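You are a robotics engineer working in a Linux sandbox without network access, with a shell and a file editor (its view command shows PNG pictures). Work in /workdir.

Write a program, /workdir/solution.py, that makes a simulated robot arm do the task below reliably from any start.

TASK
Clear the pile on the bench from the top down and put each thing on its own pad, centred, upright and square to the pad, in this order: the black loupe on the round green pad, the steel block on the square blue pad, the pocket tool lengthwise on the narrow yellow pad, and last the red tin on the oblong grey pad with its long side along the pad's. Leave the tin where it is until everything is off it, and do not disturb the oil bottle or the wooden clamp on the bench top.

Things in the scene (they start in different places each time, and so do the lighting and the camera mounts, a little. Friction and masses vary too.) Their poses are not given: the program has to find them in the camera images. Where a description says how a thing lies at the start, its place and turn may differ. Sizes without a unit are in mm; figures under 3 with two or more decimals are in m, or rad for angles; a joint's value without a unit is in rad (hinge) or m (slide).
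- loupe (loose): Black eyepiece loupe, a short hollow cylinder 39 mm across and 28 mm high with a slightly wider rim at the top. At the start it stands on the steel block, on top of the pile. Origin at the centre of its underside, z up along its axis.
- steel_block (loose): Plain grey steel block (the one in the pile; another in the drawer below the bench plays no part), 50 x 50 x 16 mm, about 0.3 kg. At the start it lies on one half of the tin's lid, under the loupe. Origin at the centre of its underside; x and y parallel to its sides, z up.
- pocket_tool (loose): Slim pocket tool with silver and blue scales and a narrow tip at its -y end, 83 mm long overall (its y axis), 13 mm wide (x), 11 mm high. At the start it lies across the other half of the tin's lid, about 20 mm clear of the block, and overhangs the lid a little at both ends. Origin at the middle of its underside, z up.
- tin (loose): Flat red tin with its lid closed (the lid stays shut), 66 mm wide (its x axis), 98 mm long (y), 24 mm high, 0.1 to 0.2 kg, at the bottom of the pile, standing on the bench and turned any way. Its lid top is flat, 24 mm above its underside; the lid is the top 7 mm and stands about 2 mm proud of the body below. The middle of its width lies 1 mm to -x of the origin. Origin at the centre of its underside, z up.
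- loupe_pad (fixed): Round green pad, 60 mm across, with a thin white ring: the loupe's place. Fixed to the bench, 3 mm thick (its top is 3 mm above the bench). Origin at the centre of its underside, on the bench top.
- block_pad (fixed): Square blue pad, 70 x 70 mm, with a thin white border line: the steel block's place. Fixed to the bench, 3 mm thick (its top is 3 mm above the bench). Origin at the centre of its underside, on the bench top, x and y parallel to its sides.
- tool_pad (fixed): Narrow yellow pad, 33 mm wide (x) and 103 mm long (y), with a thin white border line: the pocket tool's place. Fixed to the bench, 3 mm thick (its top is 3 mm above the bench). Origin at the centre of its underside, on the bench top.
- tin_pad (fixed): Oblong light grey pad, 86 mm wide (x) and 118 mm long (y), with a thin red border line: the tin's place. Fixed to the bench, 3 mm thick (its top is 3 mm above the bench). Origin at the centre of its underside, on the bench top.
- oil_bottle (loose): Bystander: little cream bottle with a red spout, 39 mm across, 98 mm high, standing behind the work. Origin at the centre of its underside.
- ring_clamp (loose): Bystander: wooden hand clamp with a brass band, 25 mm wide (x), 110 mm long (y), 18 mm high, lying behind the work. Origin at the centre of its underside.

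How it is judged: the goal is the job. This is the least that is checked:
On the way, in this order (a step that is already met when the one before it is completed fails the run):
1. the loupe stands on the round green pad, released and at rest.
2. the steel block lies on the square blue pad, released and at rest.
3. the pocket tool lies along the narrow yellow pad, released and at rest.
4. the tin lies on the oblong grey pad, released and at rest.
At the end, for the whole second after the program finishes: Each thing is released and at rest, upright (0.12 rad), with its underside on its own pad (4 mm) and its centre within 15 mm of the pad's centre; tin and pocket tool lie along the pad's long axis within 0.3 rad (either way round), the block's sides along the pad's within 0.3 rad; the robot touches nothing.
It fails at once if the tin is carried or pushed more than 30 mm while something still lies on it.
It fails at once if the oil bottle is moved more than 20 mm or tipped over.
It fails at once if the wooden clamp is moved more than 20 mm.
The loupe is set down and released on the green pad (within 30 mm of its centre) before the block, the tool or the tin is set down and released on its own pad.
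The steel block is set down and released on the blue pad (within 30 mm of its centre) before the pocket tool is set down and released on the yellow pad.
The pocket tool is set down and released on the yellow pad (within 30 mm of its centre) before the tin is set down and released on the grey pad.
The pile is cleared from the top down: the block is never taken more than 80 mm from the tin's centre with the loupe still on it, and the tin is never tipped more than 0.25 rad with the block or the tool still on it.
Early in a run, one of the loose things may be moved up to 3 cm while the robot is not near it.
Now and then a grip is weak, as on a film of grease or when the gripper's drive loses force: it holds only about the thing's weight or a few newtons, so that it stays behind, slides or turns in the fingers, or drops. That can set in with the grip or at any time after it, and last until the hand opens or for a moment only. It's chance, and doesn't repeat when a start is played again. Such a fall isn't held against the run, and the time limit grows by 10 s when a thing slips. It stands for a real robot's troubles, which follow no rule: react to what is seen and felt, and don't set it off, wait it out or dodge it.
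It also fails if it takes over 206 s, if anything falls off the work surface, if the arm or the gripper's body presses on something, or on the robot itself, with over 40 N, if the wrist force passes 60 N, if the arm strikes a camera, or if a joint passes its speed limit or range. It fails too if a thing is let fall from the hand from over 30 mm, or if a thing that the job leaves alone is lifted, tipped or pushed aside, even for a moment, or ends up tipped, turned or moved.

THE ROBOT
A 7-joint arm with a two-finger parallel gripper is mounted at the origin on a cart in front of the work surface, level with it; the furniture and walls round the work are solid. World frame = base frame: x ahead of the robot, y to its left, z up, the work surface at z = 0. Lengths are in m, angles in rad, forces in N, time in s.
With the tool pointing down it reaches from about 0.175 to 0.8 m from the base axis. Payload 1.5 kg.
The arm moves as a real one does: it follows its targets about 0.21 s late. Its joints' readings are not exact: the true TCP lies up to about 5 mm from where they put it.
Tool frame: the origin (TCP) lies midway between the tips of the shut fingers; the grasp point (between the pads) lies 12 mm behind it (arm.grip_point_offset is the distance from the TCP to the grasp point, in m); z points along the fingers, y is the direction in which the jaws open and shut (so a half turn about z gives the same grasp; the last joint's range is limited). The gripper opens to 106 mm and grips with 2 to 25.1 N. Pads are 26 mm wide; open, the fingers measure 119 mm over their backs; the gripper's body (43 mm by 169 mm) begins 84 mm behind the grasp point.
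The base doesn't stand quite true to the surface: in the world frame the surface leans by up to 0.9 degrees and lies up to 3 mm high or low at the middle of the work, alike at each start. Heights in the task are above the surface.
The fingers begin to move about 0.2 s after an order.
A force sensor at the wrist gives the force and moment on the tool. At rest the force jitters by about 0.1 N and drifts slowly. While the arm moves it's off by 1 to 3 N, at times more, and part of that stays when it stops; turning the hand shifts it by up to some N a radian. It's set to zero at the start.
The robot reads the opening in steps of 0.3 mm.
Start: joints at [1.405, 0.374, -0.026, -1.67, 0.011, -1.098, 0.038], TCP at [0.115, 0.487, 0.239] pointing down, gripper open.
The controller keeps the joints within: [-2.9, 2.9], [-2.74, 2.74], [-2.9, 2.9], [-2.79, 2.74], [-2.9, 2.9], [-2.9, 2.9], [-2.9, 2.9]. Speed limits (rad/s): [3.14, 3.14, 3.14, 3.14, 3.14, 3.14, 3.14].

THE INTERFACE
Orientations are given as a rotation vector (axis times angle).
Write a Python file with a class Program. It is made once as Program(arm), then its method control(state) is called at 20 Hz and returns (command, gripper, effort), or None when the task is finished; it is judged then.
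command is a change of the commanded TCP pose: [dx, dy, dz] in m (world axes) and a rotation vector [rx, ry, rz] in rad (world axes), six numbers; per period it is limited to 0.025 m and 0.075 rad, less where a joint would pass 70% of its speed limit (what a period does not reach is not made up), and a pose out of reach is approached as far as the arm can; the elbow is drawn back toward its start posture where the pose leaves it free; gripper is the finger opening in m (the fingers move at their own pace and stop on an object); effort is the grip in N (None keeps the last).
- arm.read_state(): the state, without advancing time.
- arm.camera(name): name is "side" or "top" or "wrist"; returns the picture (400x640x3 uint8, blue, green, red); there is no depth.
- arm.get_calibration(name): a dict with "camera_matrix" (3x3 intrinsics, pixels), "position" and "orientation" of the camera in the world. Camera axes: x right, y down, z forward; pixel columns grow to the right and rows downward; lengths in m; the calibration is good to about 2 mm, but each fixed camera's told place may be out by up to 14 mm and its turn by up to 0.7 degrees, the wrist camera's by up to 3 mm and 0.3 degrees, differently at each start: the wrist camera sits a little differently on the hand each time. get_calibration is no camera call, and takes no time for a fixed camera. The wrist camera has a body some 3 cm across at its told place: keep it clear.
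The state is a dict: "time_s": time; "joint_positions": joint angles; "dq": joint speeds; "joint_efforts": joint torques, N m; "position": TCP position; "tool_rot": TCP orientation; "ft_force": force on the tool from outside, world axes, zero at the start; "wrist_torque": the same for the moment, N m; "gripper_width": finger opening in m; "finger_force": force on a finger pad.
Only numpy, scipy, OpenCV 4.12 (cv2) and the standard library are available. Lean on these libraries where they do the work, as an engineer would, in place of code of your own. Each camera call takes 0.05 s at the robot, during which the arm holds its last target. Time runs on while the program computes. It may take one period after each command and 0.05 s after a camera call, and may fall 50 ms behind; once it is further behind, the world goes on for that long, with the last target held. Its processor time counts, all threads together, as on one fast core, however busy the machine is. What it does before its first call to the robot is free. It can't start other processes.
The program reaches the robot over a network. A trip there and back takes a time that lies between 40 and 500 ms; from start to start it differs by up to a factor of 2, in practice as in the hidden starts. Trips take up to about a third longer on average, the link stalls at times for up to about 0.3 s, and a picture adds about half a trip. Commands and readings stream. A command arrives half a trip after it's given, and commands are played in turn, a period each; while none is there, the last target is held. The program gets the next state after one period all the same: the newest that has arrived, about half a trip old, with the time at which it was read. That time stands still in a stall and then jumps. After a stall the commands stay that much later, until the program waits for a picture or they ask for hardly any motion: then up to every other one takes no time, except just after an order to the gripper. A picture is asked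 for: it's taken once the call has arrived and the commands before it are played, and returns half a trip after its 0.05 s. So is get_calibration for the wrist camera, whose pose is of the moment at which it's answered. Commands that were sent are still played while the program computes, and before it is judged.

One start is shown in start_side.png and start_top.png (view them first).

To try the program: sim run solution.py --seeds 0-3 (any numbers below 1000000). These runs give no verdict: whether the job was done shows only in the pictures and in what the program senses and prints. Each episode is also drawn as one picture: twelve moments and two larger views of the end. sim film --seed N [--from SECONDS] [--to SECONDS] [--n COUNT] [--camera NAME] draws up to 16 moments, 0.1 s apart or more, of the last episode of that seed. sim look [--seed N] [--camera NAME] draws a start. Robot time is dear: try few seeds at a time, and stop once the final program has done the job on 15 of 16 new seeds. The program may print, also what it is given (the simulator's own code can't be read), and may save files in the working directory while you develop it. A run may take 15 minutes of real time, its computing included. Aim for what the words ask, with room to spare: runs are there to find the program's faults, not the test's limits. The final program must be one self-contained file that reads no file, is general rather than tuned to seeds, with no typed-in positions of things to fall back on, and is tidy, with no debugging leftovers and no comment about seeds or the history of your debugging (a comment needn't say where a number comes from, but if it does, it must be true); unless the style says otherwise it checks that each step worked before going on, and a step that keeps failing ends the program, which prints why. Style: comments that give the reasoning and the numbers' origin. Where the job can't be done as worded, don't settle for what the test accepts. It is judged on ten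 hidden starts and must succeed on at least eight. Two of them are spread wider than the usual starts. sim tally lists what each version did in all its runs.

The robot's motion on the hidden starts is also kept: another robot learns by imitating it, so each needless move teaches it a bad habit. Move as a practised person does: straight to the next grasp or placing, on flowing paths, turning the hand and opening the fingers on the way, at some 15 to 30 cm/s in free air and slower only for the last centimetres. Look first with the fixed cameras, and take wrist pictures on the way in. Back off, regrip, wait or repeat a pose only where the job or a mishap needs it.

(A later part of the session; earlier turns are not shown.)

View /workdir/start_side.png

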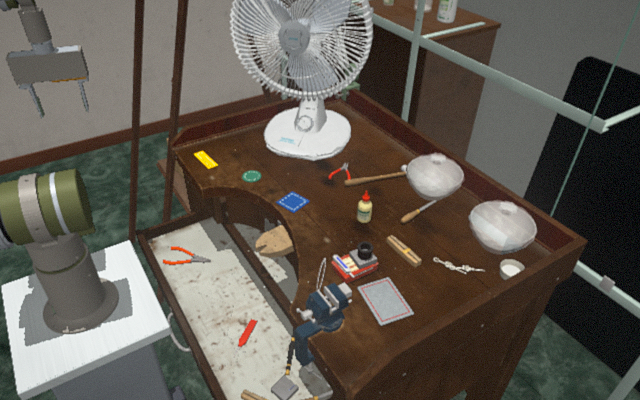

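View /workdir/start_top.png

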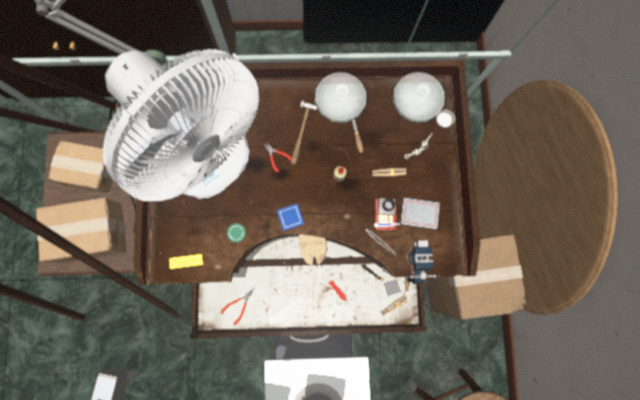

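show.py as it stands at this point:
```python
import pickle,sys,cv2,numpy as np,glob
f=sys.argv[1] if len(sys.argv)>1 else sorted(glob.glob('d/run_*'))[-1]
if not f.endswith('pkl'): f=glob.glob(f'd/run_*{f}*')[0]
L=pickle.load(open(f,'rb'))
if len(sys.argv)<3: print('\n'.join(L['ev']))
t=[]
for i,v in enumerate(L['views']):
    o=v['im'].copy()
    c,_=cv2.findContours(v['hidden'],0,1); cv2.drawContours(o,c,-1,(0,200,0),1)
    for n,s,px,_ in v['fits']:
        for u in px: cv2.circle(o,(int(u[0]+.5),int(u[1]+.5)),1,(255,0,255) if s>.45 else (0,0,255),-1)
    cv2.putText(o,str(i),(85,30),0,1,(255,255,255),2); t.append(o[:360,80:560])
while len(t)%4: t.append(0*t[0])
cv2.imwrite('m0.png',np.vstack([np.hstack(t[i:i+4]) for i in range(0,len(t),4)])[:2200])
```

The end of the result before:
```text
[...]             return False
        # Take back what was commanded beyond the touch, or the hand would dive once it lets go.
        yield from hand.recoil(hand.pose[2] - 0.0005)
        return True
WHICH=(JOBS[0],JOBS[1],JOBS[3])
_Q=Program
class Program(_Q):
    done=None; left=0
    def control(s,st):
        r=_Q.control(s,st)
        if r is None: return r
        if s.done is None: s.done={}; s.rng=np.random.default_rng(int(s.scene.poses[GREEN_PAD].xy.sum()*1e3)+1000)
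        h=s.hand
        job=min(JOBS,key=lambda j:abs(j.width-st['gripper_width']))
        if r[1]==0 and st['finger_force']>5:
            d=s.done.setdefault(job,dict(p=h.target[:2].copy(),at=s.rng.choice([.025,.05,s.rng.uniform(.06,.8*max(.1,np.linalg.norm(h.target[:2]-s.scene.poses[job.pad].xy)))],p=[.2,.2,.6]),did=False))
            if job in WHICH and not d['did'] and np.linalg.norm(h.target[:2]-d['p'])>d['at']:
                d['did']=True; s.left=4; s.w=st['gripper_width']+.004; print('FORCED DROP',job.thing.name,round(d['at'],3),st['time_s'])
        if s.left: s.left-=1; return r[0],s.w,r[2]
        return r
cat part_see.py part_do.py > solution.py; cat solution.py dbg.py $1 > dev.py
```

```bash
cd /workdir && for p in 4192 4190 4189 4191; do echo == $p; python3 show.py $p | cut -c1-200; cp m0.png m_$p.png; done; ls pics | tail
```

```text
== 4192
0.00   match green pad 0.89 (0.6600,0.0000,0.0000,0.000) -> (0.5940,0.2130,0.0000,0.000) 28ms
0.00   match blue pad 0.90 (0.6600,0.0000,0.0000,0.000) -> (0.4650,0.3900,0.0000,-0.224) 56ms
0.00   match yellow pad 0.66 (0.6600,0.0000,0.0000,0.000) -> (0.6570,-0.2370,0.0000,0.362) 92ms
0.00   match grey pad 0.74 (0.6600,0.0000,0.0000,0.000) -> (0.6150,-0.0330,0.0000,0.000) 87ms
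0.00   match pile 0.59 (0.6600,0.0000,0.0000,0.000) -> (0.5970,-0.3510,0.0000,0.251) 426ms
0.00   match oil bottle 0.51 (0.6600,0.0000,0.0000,0.000) -> (0.7350,-0.0570,0.0000,0.000) 20ms
0.00 plan_transfer loupe [ 0.591 -0.329  0.052  0.553  0.     0.   ] [0.594 0.213 0.015 0.553 0.    0.   ] fan [0.424 0.044] 14ms
0.00 plan_route zmax 0.233 mid [0.352 0.077 0.177] end [ 0.591 -0.329  0.122] fan 0.262 20ms
5.05 PICTURE 0 5.725 target-pose [-0.0013 -0.0044 -0.0048 -0.0003  0.0132 -0.0006] w 0.0601 F [-0.2 -0.1  0.4] ff 0.0
5.05   match tin 0.29 (0.5970,-0.3510,0.0000,0.251) -> (0.6010,-0.3350,0.0000,0.251) 189ms
5.05   fit tin 0.85 (0.6005,-0.3323,-0.0003,0.278) 74ms
5.05   match loupe 0.91 (0.5942,-0.3102,0.0397,0.027) -> (0.5942,-0.3102,0.0397,0.027) 12ms
5.05   fit loupe 0.95 (0.5926,-0.3095,0.0397,0.027) 28ms
5.05   fit loupe 0.95 (0.5926,-0.3095,0.0397,0.027) 24ms
5.05 plan_transfer loupe [ 0.593 -0.309  0.052  0.553  0.     0.   ] [0.594 0.213 0.015 0.553 0.    0.   ] fan [0.408 0.044] 12ms
5.05 plan_transfer loupe [ 0.593 -0.309  0.052  0.553  0.     0.   ] [0.594 0.213 0.015 0.553 0.    0.   ] fan [0.408 0.044] 16ms
5.05 widest_opening 0.058 4ms
7.65 plan_route zmax 0.080 mid [ 0.593 -0.048  0.047] end [0.594 0.213 0.05 ] fan 0.025 15ms
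10.32 plan_transfer loupe [ 0.595 -0.039  0.015  0.553  0.     0.   ] [0.594 0.213 0.015 0.553 0.    0.   ] fan [0.198 0.044] 15ms
10.32 plan_route zmax 0.085 mid [0.594 0.076 0.066] end [ 0.595 -0.039  0.085] fan 0.039 16ms
11.81 PICTURE 1 12.5083 target-pose [-0.0005 -0.0001 -0.001  -0.0004  0.0009  0.0017] w 0.0601 F [-0.1 -0.  -0.2] ff 0.0
11.81   match grey pad 0.78 (0.6150,-0.0330,0.0000,0.000) -> (0.6170,-0.0170,0.0000,0.000) 36ms
11.81   fit grey pad 0.90 (0.6173,-0.0174,-0.0002,0.055) 125ms
11.81   fit grey pad 0.90 (0.6173,-0.0173,-0.0002,0.055) 20ms
11.81   match loupe 0.51 (0.5950,-0.0392,0.0013,0.031) -> (0.6270,-0.0432,0.0013,0.031) 11ms
11.81   fit loupe 0.19 (0.6304,-0.0428,0.0013,0.033) 25ms
11.81   match loupe 0.52 (0.5950,-0.0392,0.0237,0.031) -> (0.6250,-0.0372,0.0237,0.031) 8ms
11.81   fit loupe 0.10 (0.6296,-0.0361,0.0237,0.018) 28ms
11.81   match loupe 0.53 (0.5950,-0.0392,0.0397,0.031) -> (0.6310,-0.0412,0.0397,0.031) 8ms
11.81   fit loupe 0.22 (0.6340,-0.0381,0.0397,-0.023) 28ms
11.81   match toppled loupe 0.68 (0.5950,-0.0392,0.0013,0.031) -> (0.6050,-0.0752,0.0013,0.031) 12ms
11.81   match toppled loupe 0.62 (0.5950,-0.0392,0.0237,0.031) -> (0.6090,-0.0692,0.0237,0.031) 8ms
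11.81   match toppled loupe 0.59 (0.5950,-0.0392,0.0397,0.031) -> (0.6150,-0.0652,0.0397,0.031) 8ms
11.81 plan_transfer loupe [ 0.595 -0.039  0.015  0.554  0.     0.   ] [0.596 0.229 0.015 0.161 0.    0.   ] fan [0.198 0.033] 15ms
11.81 plan_route zmax 0.155 mid [ 0.595 -0.039  0.12 ] end [ 0.595 -0.039  0.155] fan 0.198 12ms
13.93 PICTURE 2 14.675 target-pose [ 0.      0.001   0.0002  0.0011 -0.0003 -0.    ] w 0.0601 F [-0.2 -0.3 -0.4] ff 0.0
13.93   match yellow pad 0.78 (0.6593,-0.2213,-0.0003,0.362) -> (0.6573,-0.2193,-0.0003,0.362) 32ms
13.93   fit yellow pad 1.00 (0.6570,-0.2195,-0.0002,0.317) 48ms
13.93   fit yellow pad 1.00 (0.6570,-0.2195,-0.0002,0.317) 36ms
13.93   fit yellow pad 1.00 (0.6570,-0.2195,-0.0002,0.317) 20ms
13.93   match loupe 0.83 (0.5950,-0.0392,0.0013,0.031) -> (0.5970,-0.0812,0.0013,0.031) 28ms
13.93   fit loupe 0.79 (0.5970,-0.0832,0.0013,0.029) 35ms
13.93 plan_transfer loupe [ 0.597 -0.083  0.012  0.553  0.     0.   ] [0.596 0.229 0.015 0.16  0.    0.   ] fan [0.229 0.034] 16ms
13.93 plan_transfer loupe [ 0.597 -0.083  0.012  0.553  0.     0.   ] [0.596 0.229 0.015 0.16  0.    0.   ] fan [0.229 0.034] 12ms
13.93 plan_route zmax 0.155 mid [ 0.596 -0.062  0.118] end [ 0.597 -0.083  0.082] fan 0.203 20ms
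15.71 PICTURE 3 16.4167 target-pose [-0.0005 -0.0005 -0.0011 -0.0006  0.001   0.0009] w 0.0601 F [-0.5 -0.3 -0. ] ff 0.0
15.71   match loupe 0.85 (0.5970,-0.0832,0.0013,0.029) -> (0.5990,-0.0812,0.0013,0.029) 16ms
15.71   fit loupe 0.68 (0.5988,-0.0837,0.0013,-0.163) 36ms
15.71   fit loupe 0.74 (0.5989,-0.0836,0.0013,0.030) 34ms
15.71 plan_transfer loupe [ 0.599 -0.084  0.012  0.553  0.     0.   ] [0.596 0.229 0.015 0.16  0.    0.   ] fan [0.228 0.034] 15ms
15.71 plan_transfer loupe [ 0.599 -0.084  0.012  0.553  0.     0.   ] [0.596 0.229 0.015 0.16  0.    0.   ] fan [0.228 0.034] 16ms
15.71 widest_opening 0.058 4ms
18.29 plan_route zmax 0.050 mid [0.597 0.073 0.047] end [0.596 0.229 0.05 ] fan 0.029 15ms
20.62 PICTURE 4 21.325 target-pose [ 0.0004  0.0007  0.001   0.0004 -0.0009 -0.0003] w 0.0382 F [ 0.1 -0.1 -0.8] ff 14.9
20.62   match loupe 0.60 (0.5957,0.2288,0.0373,-0.363) -> (0.5937,0.2288,0.0373,-0.363) 12ms
20.62   fit loupe 0.42 (0.5935,0.2303,0.0373,-0.379) 32ms
20.62   fit loupe 0.41 (0.5935,0.2303,0.0373,-0.399) 28ms
20.62   match green pad 0.38 (0.5957,0.2291,-0.0002,0.000) -> (0.5937,0.2291,-0.0002,0.000) 8ms
20.62   fit green pad 1.00 (0.5934,0.2293,-0.0021,-0.015) 20ms
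20.62   fit green pad 1.00 (0.5933,0.2293,-0.0024,-0.020) 20ms
20.62   fit green pad 1.00 (0.5936,0.2293,-0.0011,-0.030) 24ms
20.62 sidestep [0. 0.] 8ms
24.08 widest_opening 0.050 3ms
24.38 PICTURE 5 25.0667 target-pose [ 0.0004  0.0001  0.0008  0.0002 -0.0009  0.    ] w 0.05 F [ 0.2  0.1 -0.2] ff 0.0
24.38   match loupe 0.85 (0.5936,0.2293,0.0019,-0.363) -> (0.5956,0.2313,0.0019,-0.363) 16ms
24.38   fit loupe 0.95 (0.5957,0.2318,0.0044,-0.359) 36ms
24.38   fit loupe 0.94 (0.5957,0.2318,0.0044,-0.375) 36ms
24.38 plan_transfer steel block [ 0.594 -0.31   0.027  0.278  0.     0.   ] [ 0.465  0.406  0.005 -0.224  0.     0.   ] fan [0.406 0.088] 12ms
24.38 plan_route zmax 0.097 mid [ 0.594 -0.041  0.072] end [ 0.594 -0.31   0.097] fan 0.032 16ms
27.94 PICTURE 6 28.55 target-pose [-0.0004 -0.0016 -0.0002 -0.0013  0.0004 -0.0006] w 0.0719 F [ 0.1  0.1 -0.3] ff 0.0
27.94   match tin 0.26 (0.6005,-0.3323,-0.0003,0.278) -> (0.6005,-0.3343,-0.0003,0.278) 92ms
27.94   fit tin 0.82 (0.5996,-0.3319,0.0009,0.273) 60ms
27.94   fit tin 0.84 (0.5996,-0.3319,0.0009,0.274) 96ms
27.94   match steel block 0.87 (0.5934,-0.3098,0.0249,0.274) -> (0.5914,-0.3118,0.0249,0.274) 84ms
27.94   fit steel block 0.98 (0.5932,-0.3113,0.0249,0.295) 36ms
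27.94   fit steel block 0.98 (0.5932,-0.3114,0.0249,0.295) 28ms
27.94 plan_transfer steel block [ 0.593 -0.311  0.028  0.295  0.     0.   ] [ 0.465  0.406  0.005 -0.224  0.     0.   ] fan [0.408 0.088] 12ms
27.94 plan_transfer steel block [ 0.593 -0.311  0.028  0.295  0.     0.   ] [ 0.465  0.406  0.005 -0.224  0.     0.   ] fan [0.408 0.088] 12ms
27.94 widest_opening 0.070 0ms
30.49 plan_route zmax 0.053 mid [0.596 0.059 0.038] end [0.465 0.406 0.04 ] fan 0.064 15ms
31.43 plan_transfer steel block [ 0.592 -0.311  0.028  0.294  0.     0.   ] [ 0.465  0.406  0.005 -0.224  0.     0.   ] fan [0.408 0.088] 14ms
31.43 plan_route zmax 0.098 mid [ 0.593 -0.311  0.078] end [ 0.592 -0.311  0.098] fan 0.410 16ms
32.26 PICTURE 7 32.95 target-pose [ 0.0005  0.0013  0.0005  0.0013 -0.0006  0.    ] w 0.0719 F [ 0.1 -0.4 -0.1] ff 0.0
32.26   match steel block 0.70 (0.5923,-0.3105,0.0011,0.294) -> (0.5823,-0.3105,0.0011,0.294) 32ms
32.26   fit steel block 0.47 (0.5791,-0.3106,0.0011,0.294) 32ms
32.26   fit steel block 0.42 (0.5964,-0.3118,0.0011,0.277) 28ms
32.26   match steel block 0.88 (0.5923,-0.3105,0.0249,0.294) -> (0.5923,-0.3105,0.0249,0.294) 28ms
32.26   fit steel block 0.94 (0.5920,-0.3114,0.0249,0.294) 32ms
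32.26   fit steel block 0.94 (0.5920,-0.3114,0.0249,0.294) 32ms
32.26 plan_transfer steel block [ 0.592 -0.311  0.028  0.294  0.     0.   ] [ 0.465  0.406  0.005 -0.224  0.     0.   ] fan [0.409 0.088] 12ms
32.26 plan_transfer steel block [ 0.592 -0.311  0.028  0.294  0.     0.   ] [ 0.465  0.406  0.005 -0.224  0.     0.   ] fan [0.409 0.088] 12ms
32.26 widest_opening 0.070 4ms
34.85 plan_route zmax 0.053 mid [0.596 0.059 0.038] end [0.465 0.406 0.04 ] fan 0.064 15ms
37.24 plan_transfer steel block [ 0.612 -0.082  0.002  0.14   0.     0.   ] [ 0.465  0.406  0.005 -0.224  0.     0.   ] fan [0.219 0.088] 16ms
37.24 plan_route zmax 0.072 mid [0.596 0.025 0.056] end [ 0.612 -0.082  0.072] fan 0.098 20ms
38.73 PICTURE 8 39.4333 target-pose [ 0.     -0.0008 -0.0004 -0.0008  0.0002  0.0002] w 0.0719 F [ 0.1 -0.3 -0. ] ff 0.0
38.73   match steel block 0.80 (0.6116,-0.0821,0.0009,0.140) -> (0.6176,-0.1361,0.0009,0.140) 40ms
38.73   fit steel block 0.94 (0.6158,-0.1353,0.0009,0.133) 36ms
38.73 plan_transfer steel block [ 0.616 -0.135  0.003  0.133  0.     0.   ] [ 0.465  0.406  0.005 -0.224  0.     0.   ] fan [0.257 0.088] 12ms
38.73 plan_transfer steel block [ 0.616 -0.135  0.003  0.133  0.     0.   ] [ 0.465  0.406  0.005 -0.224  0.     0.   ] fan [0.257 0.088] 16ms
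38.73 plan_route zmax 0.073 mid [ 0.614 -0.108  0.073] end [ 0.616 -0.135  0.073] fan 0.220 16ms
40.33 PICTURE 9 40.925 target-pose [-0.0002  0.0001 -0.0001 -0.0001  0.0003 -0.    ] w 0.0719 F [ 0.   0.1 -0.2] ff 0.0
40.33   match steel block 0.91 (0.6158,-0.1353,0.0010,0.133) -> (0.6138,-0.1353,0.0010,0.133) 36ms
40.33   fit steel block 0.98 (0.6154,-0.1354,0.0010,0.129) 44ms
40.33   fit steel block 0.98 (0.6154,-0.1354,0.0010,0.130) 32ms
40.33 plan_transfer steel block [ 0.615 -0.135  0.003  0.129  0.     0.   ] [ 0.465  0.406  0.005 -0.224  0.     0.   ] fan [0.257 0.088] 16ms
40.33 plan_transfer steel block [ 0.615 -0.135  0.003  0.129  0.     0.   ] [ 0.465  0.406  0.005 -0.224  0.     0.   ] fan [0.257 0.088] 12ms
40.33 widest_opening 0.070 4ms
42.79 plan_route zmax 0.040 mid [0.566 0.142 0.038] end [0.465 0.406 0.04 ] fan 0.075 22ms
46.15 PICTURE 10 46.825 target-pose [ 0.0002  0.0011 -0.0001  0.0007 -0.0001  0.0004] w 0.0497 F [ 0.1 -0.2 -3.3] ff 22.0
46.15   match steel block 0.64 (0.4650,0.4058,0.0364,-0.224) -> (0.4650,0.4058,0.0364,-0.224) 12ms
46.15   fit steel block 0.97 (0.4641,0.4059,0.0364,-0.223) 24ms
46.15   fit steel block 0.97 (0.4641,0.4059,0.0364,-0.223) 24ms
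46.15   match blue pad 0.33 (0.4651,0.4063,-0.0012,-0.224) -> (0.4651,0.4063,-0.0012,-0.224) 28ms
46.15   fit blue pad 1.00 (0.4648,0.4071,-0.0008,-0.241) 36ms
46.15   fit blue pad 1.00 (0.4648,0.4071,-0.0008,-0.241) 28ms
46.15   fit blue pad 1.00 (0.4647,0.4071,-0.0010,-0.241) 16ms
46.15 sidestep [0. 0.] 4ms
48.16 widest_opening 0.062 0ms
48.48 PICTURE 11 49.1333 target-pose [-0.0004 -0.0003  0.0007  0.0003  0.0003 -0.0004] w 0.0619 F [-0.  -0.4 -0.1] ff 0.0
48.48   match steel block 0.70 (0.4647,0.4071,0.0020,-0.241) -> (0.4627,0.4091,0.0020,-0.241) 31ms
48.48   fit steel block 0.70 (0.4657,0.4074,0.0032,-0.243) 48ms
48.48   fit steel block 0.69 (0.4656,0.4074,0.0032,-0.242) 32ms
48.48 plan_transfer pocket tool [ 0.601 -0.366  0.028  0.274  0.     0.   ] [ 0.659 -0.227  0.006 -1.254  0.     0.   ] fan [0.447 0.302] 28ms
48.48 plan_route zmax 0.098 mid [0.533 0.02  0.067] end [ 0.601 -0.366  0.098] fan 0.077 16ms
52.85 PICTURE 12 53.5583 target-pose [ 0.     -0.0006  0.0001 -0.0002 -0.0002 -0.0005] w 0.0349 F [ 0.2 -0.1 -0.1] ff 0.0
52.85   match tin 0.60 (0.5996,-0.3319,0.0009,0.274) -> (0.5996,-0.3319,0.0009,0.274) 104ms
52.85   fit tin 0.90 (0.6006,-0.3326,0.0007,0.270) 68ms
52.85   fit tin 0.90 (0.6006,-0.3326,0.0007,0.270) 111ms
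52.85   match pocket tool 0.64 (0.6094,-0.3644,0.0247,1.841) -> (0.6094,-0.3664,0.0247,1.966) 640ms
52.85   fit pocket tool 1.00 (0.6097,-0.3671,0.0247,1.922) 40ms
52.85   fit pocket tool 1.00 (0.6097,-0.3671,0.0247,1.921) 36ms
52.85 plan_transfer pocket tool [ 0.602 -0.37   0.028  0.352  0.     0.   ] [ 0.659 -0.227  0.006 -1.254  0.     0.   ] fan [0.45  0.302] 44ms
52.85 plan_transfer pocket tool [ 0.602 -0.37   0.028  0.352  0.     0.   ] [ 0.659 -0.227  0.006 -1.254  0.     0.   ] fan [0.45  0.302] 48ms
52.85 widest_opening 0.033 4ms
55.60 plan_route zmax 0.048 mid [ 0.631 -0.298  0.046] end [ 0.659 -0.227  0.046] fan 0.304 18ms
57.81 PICTURE 13 58.4917 target-pose [-0.0004  0.0005 -0.0002 -0.0007  0.0004 -0.    ] w 0.0127 F [-0.2 -0.2 -0.7] ff 15.0
57.81   match pocket tool 0.46 (0.6625,-0.2355,0.0429,0.318) -> (0.6625,-0.2335,0.0429,0.318) 20ms
57.81   fit pocket tool 1.00 (0.6629,-0.2349,0.0429,0.332) 20ms
57.81   fit pocket tool 1.00 (0.6630,-0.2349,0.0429,0.334) 20ms
57.81   match yellow pad 0.33 (0.6570,-0.2195,-0.0002,0.317) -> (0.6570,-0.2235,-0.0002,0.317) 20ms
57.81   fit yellow pad 1.00 (0.6577,-0.2220,-0.0017,0.307) 28ms
57.81   fit yellow pad 1.00 (0.6577,-0.2220,-0.0017,0.307) 20ms
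57.81   fit yellow pad 1.00 (0.6577,-0.2221,-0.0009,0.308) 16ms
57.81 sidestep [0. 0.] 8ms
59.90 widest_opening 0.025 5ms
60.18 PICTURE 14 60.8833 target-pose [ 0.0002  0.0001  0.0007  0.0012 -0.      0.0003] w 0.0249 F [-0.2 -0.2  0.1] ff 0.0
60.18   match pocket tool 0.71 (0.6577,-0.2221,0.0021,0.308) -> (0.6597,-0.2221,0.0021,0.308) 72ms
60.18   fit pocket tool 0.94 (0.6580,-0.2135,-0.0081,0.310) 40ms
60.18   fit pocket tool 0.94 (0.6580,-0.2135,-0.0081,0.310) 36ms
60.18 plan_transfer pocket tool [ 0.656 -0.206  0.005 -1.261  0.     0.   ] [ 0.66  -0.23   0.005 -1.263  0.     0.   ] fan [0.288 0.304] 12ms
60.18 plan_route zmax 0.075 mid [ 0.655 -0.21   0.055] end [ 0.656 -0.206  0.075] fan 0.292 16ms
61.88 PICTURE 15 62.65 target-pose [-0.0003 -0.0001  0.0003  0.0007  0.0003 -0.0003] w 0.0349 F [-0.1 -0.3  0.1] ff 0.0
61.88   match pocket tool 0.70 (0.6580,-0.2135,0.0005,0.310) -> (0.6600,-0.2215,0.0005,0.310) 180ms
61.88   fit pocket tool 0.98 (0.6595,-0.2209,0.0005,0.306) 24ms
61.88   fit pocket tool 0.76 (0.6564,-0.2110,0.0005,0.302) 20ms
61.88 plan_transfer pocket tool [ 0.657 -0.213  0.005 -1.265  0.     0.   ] [ 0.66  -0.23   0.005 -1.263  0.     0.   ] fan [0.293 0.304] 12ms
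61.88 plan_transfer tin [ 0.601 -0.333  0.01  -1.301  0.     0.   ] [ 0.617 -0.017  0.012 -1.516  0.     0.   ] fan [0.42  0.169] 12ms
61.88 plan_route zmax 0.080 mid [ 0.628 -0.269  0.077] end [ 0.601 -0.333  0.08 ] fan 0.291 16ms
63.86 PICTURE 16 64.5417 target-pose [ 0.     -0.001   0.0002 -0.0012 -0.001   0.0006] w 0.0861 F [ 0.2 -0.1 -0. ] ff 0.0
63.86   match tin 0.77 (0.6006,-0.3326,0.0007,0.270) -> (0.5986,-0.3346,0.0007,0.270) 88ms
63.86   fit tin 0.76 (0.5990,-0.3347,0.0005,0.270) 44ms
63.86   fit tin 0.75 (0.5991,-0.3348,0.0006,0.269) 35ms
63.86 plan_transfer tin [ 0.599 -0.335  0.009 -1.301  0.     0.   ] [ 0.617 -0.017  0.012 -1.516  0.     0.   ] fan [0.422 0.169] 12ms
63.86 plan_transfer tin [ 0.599 -0.335  0.009 -1.301  0.     0.   ] [ 0.617 -0.017  0.012 -1.516  0.     0.   ] fan [0.422 0.169] 12ms
63.86 widest_opening 0.084 0ms
66.38 plan_route zmax 0.047 mid [ 0.608 -0.176  0.044] end [ 0.617 -0.017  0.047] fan 0.168 16ms
68.68 PICTURE 17 69.5167 target-pose [ 0.0005  0.002  -0.0004  0.0029  0.0007 -0.0002] w 0.0006 F [-0.1 -0.  -0.1] ff 0.0
< truncated lines 170-356 >
...,-0.0037,-0.936) 63ms
24.86   fit steel block 0.38 (0.7037,0.3207,-0.0037,-0.950) 36ms
24.86   match steel block 0.49 (0.6161,0.2201,0.0213,-1.609) -> (0.7061,0.2941,0.0213,-2.394) 48ms
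24.86   fit steel block 0.20 (0.7088,0.2981,0.0213,-2.409) 36ms
24.86 plan_transfer steel block [ 0.617  0.22   0.026 -0.038 -0.24   0.   ] [ 0.693  0.172  0.003 -0.325 -0.24   0.   ] fan [0.059 0.033] 64ms
24.86 plan_route zmax 0.166 mid [0.592 0.221 0.131] end [0.583 0.221 0.166] fan 0.054 16ms
26.53 PICTURE 8 27.1583 target-pose [ 0.0005 -0.0003  0.0003 -0.0009 -0.0006 -0.0001] w 0.0719 F [ 0.3 -0.4  0. ] ff 0.0
26.53   match steel block 0.52 (0.6161,0.2201,-0.0037,-1.609) -> (0.7041,0.3141,-0.0037,-0.936) 92ms
26.53   fit steel block 0.46 (0.7057,0.3183,-0.0037,-0.952) 36ms
26.53 plan_transfer steel block [ 0.707  0.319  0.001  0.619 -0.36   0.   ] [ 0.692  0.174  0.004  1.246 -0.36   0.   ] fan [-0.011  0.051] 84ms
26.53 plan_transfer steel block [ 0.707  0.319  0.001  0.619 -0.36   0.   ] [ 0.692  0.174  0.004  1.246 -0.36   0.   ] fan [-0.011  0.051] 52ms
26.53 plan_route zmax 0.166 mid [0.634 0.263 0.119] end [0.685 0.304 0.071] fan -0.056 8ms
28.51 PICTURE 9 29.1333 target-pose [ 0.0001 -0.0002 -0.0008  0.0008  0.0004 -0.0005] w 0.0719 F [-0.  -0.4 -0.2] ff 0.0
28.51   match steel block 0.52 (0.7057,0.3183,-0.0037,-0.952) -> (0.7517,0.1803,-0.0037,-0.391) 28ms
28.51   fit steel block 0.21 (0.7485,0.1838,-0.0037,-0.301) 28ms
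28.51   match steel block 0.50 (0.7057,0.3183,0.0213,-0.952) -> (0.7317,0.4443,0.0213,-0.728) 32ms
28.51   fit steel block 0.33 (0.7355,0.4446,0.0213,-0.768) 24ms
28.51   match steel block 0.54 (0.7057,0.3183,-0.0037,-0.952) -> (0.7697,0.3523,-0.0037,-0.728) 56ms
28.51   fit steel block 0.36 (0.7746,0.3575,-0.0037,-0.780) 24ms
28.51   match steel block 0.44 (0.7057,0.3183,0.0213,-0.952) -> (0.7417,0.2763,0.0213,-0.615) 44ms
28.51   fit steel block 0.38 (0.7367,0.2795,0.0213,-0.652) 28ms
28.51 plan_transfer steel block [ 0.707  0.319  0.001  0.619 -0.36   0.   ] [ 0.692  0.174  0.004  1.246 -0.36   0.   ] fan [-0.011  0.051] 80ms
28.51 plan_route zmax 0.141 mid [0.676 0.294 0.107] end [0.664 0.289 0.141] fan -0.057 20ms
30.13 PICTURE 10 30.7917 target-pose [ 0.0007  0.0004  0.0018 -0.0009 -0.0023 -0.0005] w 0.0719 F [ 0.1 -0.2 -0.2] ff 0.0
30.13   match steel block 0.59 (0.7057,0.3183,-0.0037,-0.952) -> (0.5617,0.3963,-0.0037,-1.625) 80ms
30.13   fit steel block 0.38 (0.5650,0.3938,-0.0037,-1.732) 32ms
30.13   match steel block 0.54 (0.7057,0.3183,0.0213,-0.952) -> (0.6357,0.2723,0.0213,-0.615) 76ms
30.13   fit steel block 0.37 (0.6351,0.2676,0.0213,-0.705) 36ms
30.13   match steel block 0.62 (0.7057,0.3183,-0.0037,-0.952) -> (0.8857,0.2543,-0.0037,-0.615) 140ms
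30.13   fit steel block 0.35 (0.8894,0.2507,-0.0037,-0.580) 28ms
30.13   match steel block 0.60 (0.7057,0.3183,0.0213,-0.952) -> (0.6337,0.2683,0.0213,-0.728) 124ms
30.13   fit steel block 0.45 (0.6342,0.2664,0.0213,-0.726) 28ms
30.13 plan_transfer steel block [ 0.707  0.319  0.001  0.619 -0.36   0.   ] [ 0.692  0.174  0.004  1.246 -0.36   0.   ] fan [-0.011  0.051] 76ms
30.13 plan_route zmax 0.211 mid [0.653 0.281 0.176] end [0.642 0.273 0.211] fan -0.035 16ms
31.86 PICTURE 11 32.4583 target-pose [-0.0008 -0.0002 -0.0005  0.0003  0.0015  0.0002] w 0.0719 F [ 0.1 -0.   0.1] ff 0.0
31.86   match steel block 0.51 (0.7057,0.3183,-0.0037,-0.952) -> (0.8557,0.1903,-0.0037,-0.840) 164ms
31.86   fit steel block 0.34 (0.8553,0.1935,-0.0037,-0.923) 28ms
31.86   match steel block 0.45 (0.7057,0.3183,0.0213,-0.952) -> (0.7157,0.2983,0.0213,-0.840) 160ms
31.86   fit steel block 0.32 (0.7154,0.2994,0.0213,-0.863) 28ms
31.86   match steel block 0.57 (0.7057,0.3183,-0.0037,-0.952) -> (0.6977,0.3723,-0.0037,-0.503) 168ms
31.86   fit steel block 0.25 (0.6956,0.3752,-0.0037,-0.443) 32ms
31.86   match steel block 0.54 (0.7057,0.3183,0.0213,-0.952) -> (0.7417,0.2703,0.0213,-0.728) 204ms
31.86   fit steel block 0.33 (0.7390,0.2738,0.0213,-0.774) 36ms
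== 4191
0.00   match green pad 0.89 (0.6600,0.0000,0.0000,0.000) -> (0.5220,0.3900,0.0000,0.000) 28ms
0.00   match blue pad 0.91 (0.6600,0.0000,0.0000,0.000) -> (0.6690,0.0630,0.0000,0.337) 56ms
0.00   match yellow pad 0.66 (0.6600,0.0000,0.0000,0.000) -> (0.5670,0.1080,0.0000,0.121) 84ms
0.00   match grey pad 0.73 (0.6600,0.0000,0.0000,0.000) -> (0.6840,-0.1380,0.0000,0.000) 84ms
0.00   match pile 0.60 (0.6600,0.0000,0.0000,0.000) -> (0.6060,-0.2940,0.0000,-2.388) 396ms
0.00   match oil bottle 0.49 (0.6600,0.0000,0.0000,0.000) -> (0.7830,-0.0600,0.0000,0.000) 24ms
0.00 plan_transfer loupe [ 0.622 -0.311  0.052  0.946  0.     0.   ] [0.522 0.39  0.015 0.946 0.    0.   ] fan [0.392 0.035] 12ms
0.00 plan_route zmax 0.233 mid [0.368 0.086 0.177] end [ 0.622 -0.311  0.122] fan 0.252 20ms
4.94 PICTURE 0 5.7083 target-pose [-0.0015 -0.0041 -0.0049 -0.0002  0.014  -0.0003] w 0.0601 F [ 0. -0. -0.] ff 0.0
4.94   match tin 0.28 (0.6060,-0.2940,0.0000,-2.388) -> (0.6040,-0.2820,0.0000,-2.258) 191ms
4.94   fit tin 0.65 (0.6073,-0.2837,0.0011,-2.318) 160ms
4.94   match loupe 0.95 (0.6242,-0.2994,0.0411,0.069) -> (0.6242,-0.2994,0.0411,0.069) 12ms
4.94   fit loupe 0.94 (0.6237,-0.2998,0.0411,0.065) 44ms
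4.94   fit loupe 0.94 (0.6237,-0.2998,0.0411,0.065) 40ms
4.94 plan_transfer loupe [ 0.624 -0.3    0.053  0.946  0.     0.   ] [0.522 0.39  0.015 0.946 0.    0.   ] fan [0.382 0.035] 12ms
4.94 plan_transfer loupe [ 0.624 -0.3    0.053  0.946  0.     0.   ] [0.522 0.39  0.015 0.946 0.    0.   ] fan [0.382 0.035] 12ms
4.94 widest_opening 0.058 4ms
7.62 plan_route zmax 0.081 mid [0.573 0.045 0.047] end [0.522 0.39  0.05 ] fan 0.032 16ms
9.65 plan_transfer loupe [ 0.611 -0.197  0.013  0.946  0.     0.   ] [0.522 0.39  0.015 0.946 0.    0.   ] fan [0.307 0.035] 16ms
9.65 plan_route zmax 0.083 mid [ 0.594 -0.087  0.065] end [ 0.611 -0.197  0.083] fan 0.160 16ms
11.13 PICTURE 1 11.85 target-pose [-0.0004 -0.0003 -0.0009 -0.0004  0.0003  0.0015] w 0.0601 F [ 0.3 -0.1  0.2] ff 0.0
11.13   match loupe 0.35 (0.6109,-0.1974,0.0026,0.068) -> (0.6349,-0.3074,0.0026,0.068) 12ms
11.13   fit loupe 0.23 (0.6391,-0.3047,0.0026,0.084) 28ms
11.13   match loupe 0.31 (0.6109,-0.1974,0.0251,0.068) -> (0.6389,-0.2934,0.0251,0.068) 12ms
11.13   fit loupe 0.21 (0.6356,-0.2923,0.0251,0.039) 28ms
11.13   match loupe 0.29 (0.6109,-0.1974,0.0411,0.068) -> (0.6409,-0.2814,0.0411,0.068) 8ms
11.13   fit loupe 0.28 (0.6365,-0.2796,0.0411,0.116) 28ms
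11.13   match toppled loupe 0.99 (0.6109,-0.1974,0.0026,0.068) -> (0.7509,-0.2034,0.0026,0.068) 8ms
11.13 plan_route zmax 0.084 mid [ 0.682 -0.215  0.083] end [ 0.752 -0.233  0.081] fan 0.266 16ms
14.80 PICTURE 2 15.575 target-pose [ 0.0001  0.0008  0.0003  0.     -0.0001  0.001 ] w 0.0601 F [-0.4 -0.5 -0.3] ff 0.0
14.80   match grey pad 0.56 (0.6840,-0.1380,0.0000,0.000) -> (0.6860,-0.1320,0.0000,0.000) 40ms
14.80   fit grey pad 1.00 (0.6864,-0.1331,0.0012,-0.050) 119ms
14.80   fit grey pad 1.00 (0.6864,-0.1331,0.0013,-0.050) 40ms
14.80   fit grey pad 1.00 (0.6864,-0.1330,0.0012,-0.050) 24ms
14.80   match loupe 0.59 (0.7505,-0.1989,0.0027,3.188) -> (0.7505,-0.2029,0.0027,3.188) 12ms
14.80   fit loupe 0.36 (0.7531,-0.2004,0.0027,3.190) 32ms
14.80   fit loupe 0.34 (0.7533,-0.2003,0.0027,3.193) 32ms
14.80   match loupe 0.47 (0.7505,-0.1989,0.0251,3.188) -> (0.7505,-0.2229,0.0251,3.188) 12ms
14.80   fit loupe 0.38 (0.7499,-0.2186,0.0251,3.224) 32ms
14.80   match loupe 0.32 (0.7505,-0.1989,0.0411,3.188) -> (0.7505,-0.2369,0.0411,3.188) 10ms
14.80   fit loupe 0.32 (0.7488,-0.2370,0.0411,3.201) 30ms
14.80   match toppled loupe 0.78 (0.7505,-0.1989,0.0027,3.188) -> (0.7505,-0.1889,0.0027,3.188) 8ms
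14.80 widest_opening 0.058 0ms
19.11 plan_route zmax 0.081 mid [ 0.752 -0.226  0.064] end [ 0.752 -0.237  0.081] fan 0.378 16ms
20.11 PICTURE 3 20.85 target-pose [ 0.     -0.0001  0.0001  0.001  -0.0003  0.0001] w 0.0601 F [-0.3 -0.6 -0.1] ff 0.0
20.11   match loupe 0.39 (0.7507,-0.2035,0.0027,3.188) -> (0.7567,-0.1755,0.0027,3.188) 12ms
20.11   fit loupe 0.33 (0.7564,-0.1764,0.0027,3.198) 36ms
20.11   match loupe 0.29 (0.7507,-0.2035,0.0251,3.188) -> (0.7547,-0.2015,0.0251,3.188) 8ms
20.11   fit loupe 0.33 (0.7520,-0.2021,0.0251,3.202) 32ms
20.11   fit loupe 0.32 (0.7520,-0.2022,0.0251,3.200) 32ms
20.11   match loupe 0.29 (0.7507,-0.2035,0.0411,3.188) -> (0.6467,-0.3135,0.0411,3.188) 8ms
20.11   fit loupe 0.24 (0.6504,-0.3171,0.0411,3.200) 36ms
20.11   match toppled loupe 0.92 (0.7507,-0.2035,0.0027,3.188) -> (0.7567,-0.1775,0.0027,3.188) 8ms
20.11 plan_route zmax 0.081 mid [ 0.77  -0.215  0.081] end [ 0.787 -0.193  0.081] fan 0.270 16ms
22.67 PICTURE 4 23.3167 target-pose [ 5.270e-02 -3.000e-03  2.190e-02  3.792e-01 -2.000e-04  1.280e-02] w 0.0601 F [-0.1 -0.7 -0.1] ff 0.0
22.67   match loupe 0.39 (0.7561,-0.1793,0.0027,4.308) -> (0.6261,-0.2993,0.0027,4.308) 8ms
22.67   fit loupe 0.10 (0.6255,-0.2996,0.0027,4.063) 40ms
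22.67   match loupe 0.37 (0.7561,-0.1793,0.0251,4.308) -> (0.6501,-0.2953,0.0251,4.308) 12ms
22.67   fit loupe 0.20 (0.6445,-0.2965,0.0251,4.403) 52ms
22.67   match loupe 0.35 (0.7561,-0.1793,0.0411,4.308) -> (0.6641,-0.2913,0.0411,4.308) 12ms
22.67   fit loupe 0.34 (0.6638,-0.2864,0.0411,4.248) 48ms
22.67   match toppled loupe 0.95 (0.7561,-0.1793,0.0027,4.308) -> (0.7561,-0.1773,0.0027,4.308) 12ms
22.67 plan_route zmax 0.084 mid [ 0.712 -0.167  0.072] end [ 0.69  -0.144  0.084] fan 0.227 20ms
25.19 PICTURE 5 25.9083 target-pose [ 0.0001 -0.0008  0.001  -0.0022 -0.0201  0.0029] w 0.0601 F [ 0.2 -0.5  0.2] ff 0.0
25.19   match oil bottle 0.37 (0.7854,-0.0550,0.0012,0.000) -> (0.7834,-0.0530,0.0012,0.000) 48ms
25.19   match loupe 0.34 (0.7599,-0.1761,0.0027,7.428) -> (0.6199,-0.2901,0.0027,7.428) 12ms
25.19   fit loupe 0.23 (0.6233,-0.2894,0.0027,7.453) 32ms
25.19   match loupe 0.40 (0.7599,-0.1761,0.0251,7.428) -> (0.6199,-0.2761,0.0251,7.428) 12ms
25.19   fit loupe 0.30 (0.6201,-0.2714,0.0251,7.441) 28ms
25.19   match loupe 0.37 (0.7599,-0.1761,0.0411,7.428) -> (0.6219,-0.2661,0.0411,7.428) 12ms
25.19   fit loupe 0.23 (0.6213,-0.2612,0.0411,7.685) 36ms
25.19   match toppled loupe 0.96 (0.7599,-0.1761,0.0027,7.428) -> (0.7599,-0.1721,0.0027,7.428) 12ms
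25.19 plan_route zmax 0.083 mid [ 0.738 -0.165  0.082] end [ 0.787 -0.186  0.081] fan 0.213 19ms
27.59 PICTURE 6 28.35 target-pose [-0.0035 -0.0032 -0.0121 -0.0221  0.228   0.0023] w 0.0601 F [ 0.6 -0.5  0. ] ff 0.0
27.59   match loupe 0.48 (0.7568,-0.1701,0.0027,10.508) -> (0.6188,-0.3001,0.0027,10.508) 16ms
27.59   fit loupe 0.18 (0.6137,-0.3006,0.0027,10.539) 28ms
27.59   match loupe 0.46 (0.7568,-0.1701,0.0251,10.508) -> (0.6428,-0.2941,0.0251,10.508) 12ms
27.59   fit loupe 0.22 (0.6443,-0.2993,0.0251,10.526) 32ms
27.59   match loupe 0.43 (0.7568,-0.1701,0.0411,10.508) -> (0.6608,-0.2901,0.0411,10.508) 8ms
27.59   fit loupe 0.21 (0.6624,-0.2944,0.0411,10.480) 31ms
27.59   match toppled loupe 0.96 (0.7568,-0.1701,0.0027,10.508) -> (0.7548,-0.1741,0.0027,10.508) 12ms
27.59 widest_opening 0.058 4ms
31.86 plan_route zmax 0.081 mid [ 0.773 -0.184  0.064] end [ 0.785 -0.19   0.081] fan 0.265 20ms
32.91 PICTURE 7 33.5667 target-pose [ 0.0482 -0.0158  0.0237 -0.0064  0.0262 -0.0061] w 0.0601 F [ 0.  -0.3 -0.1] ff 0.0
32.91   match loupe 0.35 (0.7543,-0.1752,0.0027,16.828) -> (0.6243,-0.3052,0.0027,16.828) 12ms
32.91   fit loupe 0.23 (0.6233,-0.3078,0.0027,16.851) 36ms
32.91   match loupe 0.38 (0.7543,-0.1752,0.0251,16.828) -> (0.6543,-0.2952,0.0251,16.828) 12ms
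32.91   fit loupe 0.20 (0.6515,-0.2961,0.0251,16.915) 32ms
32.91   match loupe 0.40 (0.7543,-0.1752,0.0411,16.828) -> (0.6723,-0.2872,0.0411,16.828) 8ms
32.91   fit loupe 0.15 (0.6720,-0.2879,0.0411,16.766) 32ms
32.91   match toppled loupe 1.00 (0.7543,-0.1752,0.0027,16.828) -> (0.7583,-0.1812,0.0027,16.828) 12ms
32.91 plan_route zmax 0.081 mid [ 0.764 -0.182  0.069] end [ 0.791 -0.19   0.081] fan 0.251 16ms
34.65 PICTURE 8 35.2917 target-pose [ 0.0541 -0.0105 -0.0013  0.0035  0.0507 -0.0016] w 0.0601 F [-0.  -0.4 -0.2] ff 0.0
34.65   match loupe 0.37 (0.7586,-0.1819,0.0027,17.028) -> (0.6246,-0.3019,0.0027,17.028) 16ms
34.65   fit loupe 0.25 (0.6239,-0.3070,0.0027,17.008) 38ms
34.65   match loupe 0.37 (0.7586,-0.1819,0.0251,17.028) -> (0.6486,-0.2919,0.0251,17.028) 8ms
34.65   fit loupe 0.22 (0.6497,-0.2976,0.0251,17.106) 32ms
34.65   match loupe 0.35 (0.7586,-0.1819,0.0411,17.028) -> (0.6686,-0.2859,0.0411,17.028) 8ms
34.65   fit loupe 0.19 (0.6670,-0.2919,0.0411,17.033) 40ms
34.65   match toppled loupe 1.00 (0.7586,-0.1819,0.0027,17.028) -> (0.7586,-0.1799,0.0027,17.028) 8ms
34.65 plan_route zmax 0.083 mid [ 0.764 -0.185  0.082] end [ 0.791 -0.19   0.081] fan 0.245 16ms
36.32 PICTURE 9 37.0167 target-pose [ 0.0538 -0.01   -0.0008  0.0025  0.0505  0.004 ] w 0.0601 F [ 0.1 -0.6 -0. ] ff 0.0
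36.32   match loupe 0.37 (0.7582,-0.1813,0.0027,17.028) -> (0.6242,-0.3013,0.0027,17.028) 11ms
36.32   fit loupe 0.24 (0.6237,-0.3064,0.0027,17.015) 20ms
36.32   match loupe 0.37 (0.7582,-0.1813,0.0251,17.028) -> (0.6502,-0.2913,0.0251,17.028) 8ms
36.32   fit loupe 0.21 (0.6502,-0.2965,0.0251,17.123) 20ms
36.32   match loupe 0.36 (0.7582,-0.1813,0.0411,17.028) -> (0.6682,-0.2853,0.0411,17.028) 8ms
36.32   fit loupe 0.19 (0.6676,-0.2906,0.0411,16.919) 20ms
36.32   match toppled loupe 1.00 (0.7582,-0.1813,0.0027,17.028) -> (0.7582,-0.1813,0.0027,17.028) 4ms
36.32 plan_route zmax 0.082 mid [ 0.764 -0.186  0.082] end [ 0.791 -0.192  0.081] fan 0.243 12ms
38.06 PICTURE 10 38.725 target-pose [ 0.0546 -0.0098 -0.0016  0.0026  0.0516  0.0046] w 0.0601 F [ 0.1 -0.4 -0. ] ff 0.0
38.06   match loupe 0.36 (0.7592,-0.1821,0.0027,23.268) -> (0.6252,-0.3021,0.0027,23.268) 16ms
38.06   fit loupe 0.24 (0.6236,-0.3071,0.0027,23.348) 32ms
38.06   match loupe 0.35 (0.7592,-0.1821,0.0251,23.268) -> (0.6492,-0.2921,0.0251,23.268) 8ms
38.06   fit loupe 0.20 (0.6494,-0.2976,0.0251,23.296) 28ms
38.06   match loupe 0.34 (0.7592,-0.1821,0.0411,23.268) -> (0.6672,-0.2861,0.0411,23.268) 8ms
38.06   fit loupe 0.19 (0.6682,-0.2910,0.0411,23.176) 28ms
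38.06   match toppled loupe 1.00 (0.7592,-0.1821,0.0027,23.268) -> (0.7572,-0.1821,0.0027,23.268) 12ms
38.06 plan_route zmax 0.083 mid [ 0.764 -0.188  0.082] end [ 0.791 -0.194  0.081] fan 0.250 17ms
39.73 PICTURE 11 40.3667 target-pose [ 0.0539 -0.0102 -0.0015  0.0027  0.0512  0.0013] w 0.0601 F [-0.1 -0.3 -0.4] ff 0.0
39.73   match loupe 0.35 (0.7588,-0.1827,0.0027,23.228) -> (0.6248,-0.3027,0.0027,23.228) 12ms
39.73   fit loupe 0.25 (0.6230,-0.3070,0.0027,23.305) 36ms
39.73   match loupe 0.34 (0.7588,-0.1827,0.0251,23.228) -> (0.6488,-0.2947,0.0251,23.228) 8ms
39.73   fit loupe 0.22 (0.6491,-0.2986,0.0251,23.253) 32ms
39.73   match loupe 0.33 (0.7588,-0.1827,0.0411,23.228) -> (0.6668,-0.2887,0.0411,23.228) 10ms
39.73   fit loupe 0.18 (0.6678,-0.2924,0.0411,23.158) 26ms
39.73   match toppled loupe 1.00 (0.7588,-0.1827,0.0027,23.228) -> (0.7588,-0.1827,0.0027,23.228) 8ms
film_3_0.png
film_4_102.png
film_6_1.png
film_6_2.png
film_7_31.png
look_1.png
look_2.png
look_3.png
look_4.png
look_5.png
```

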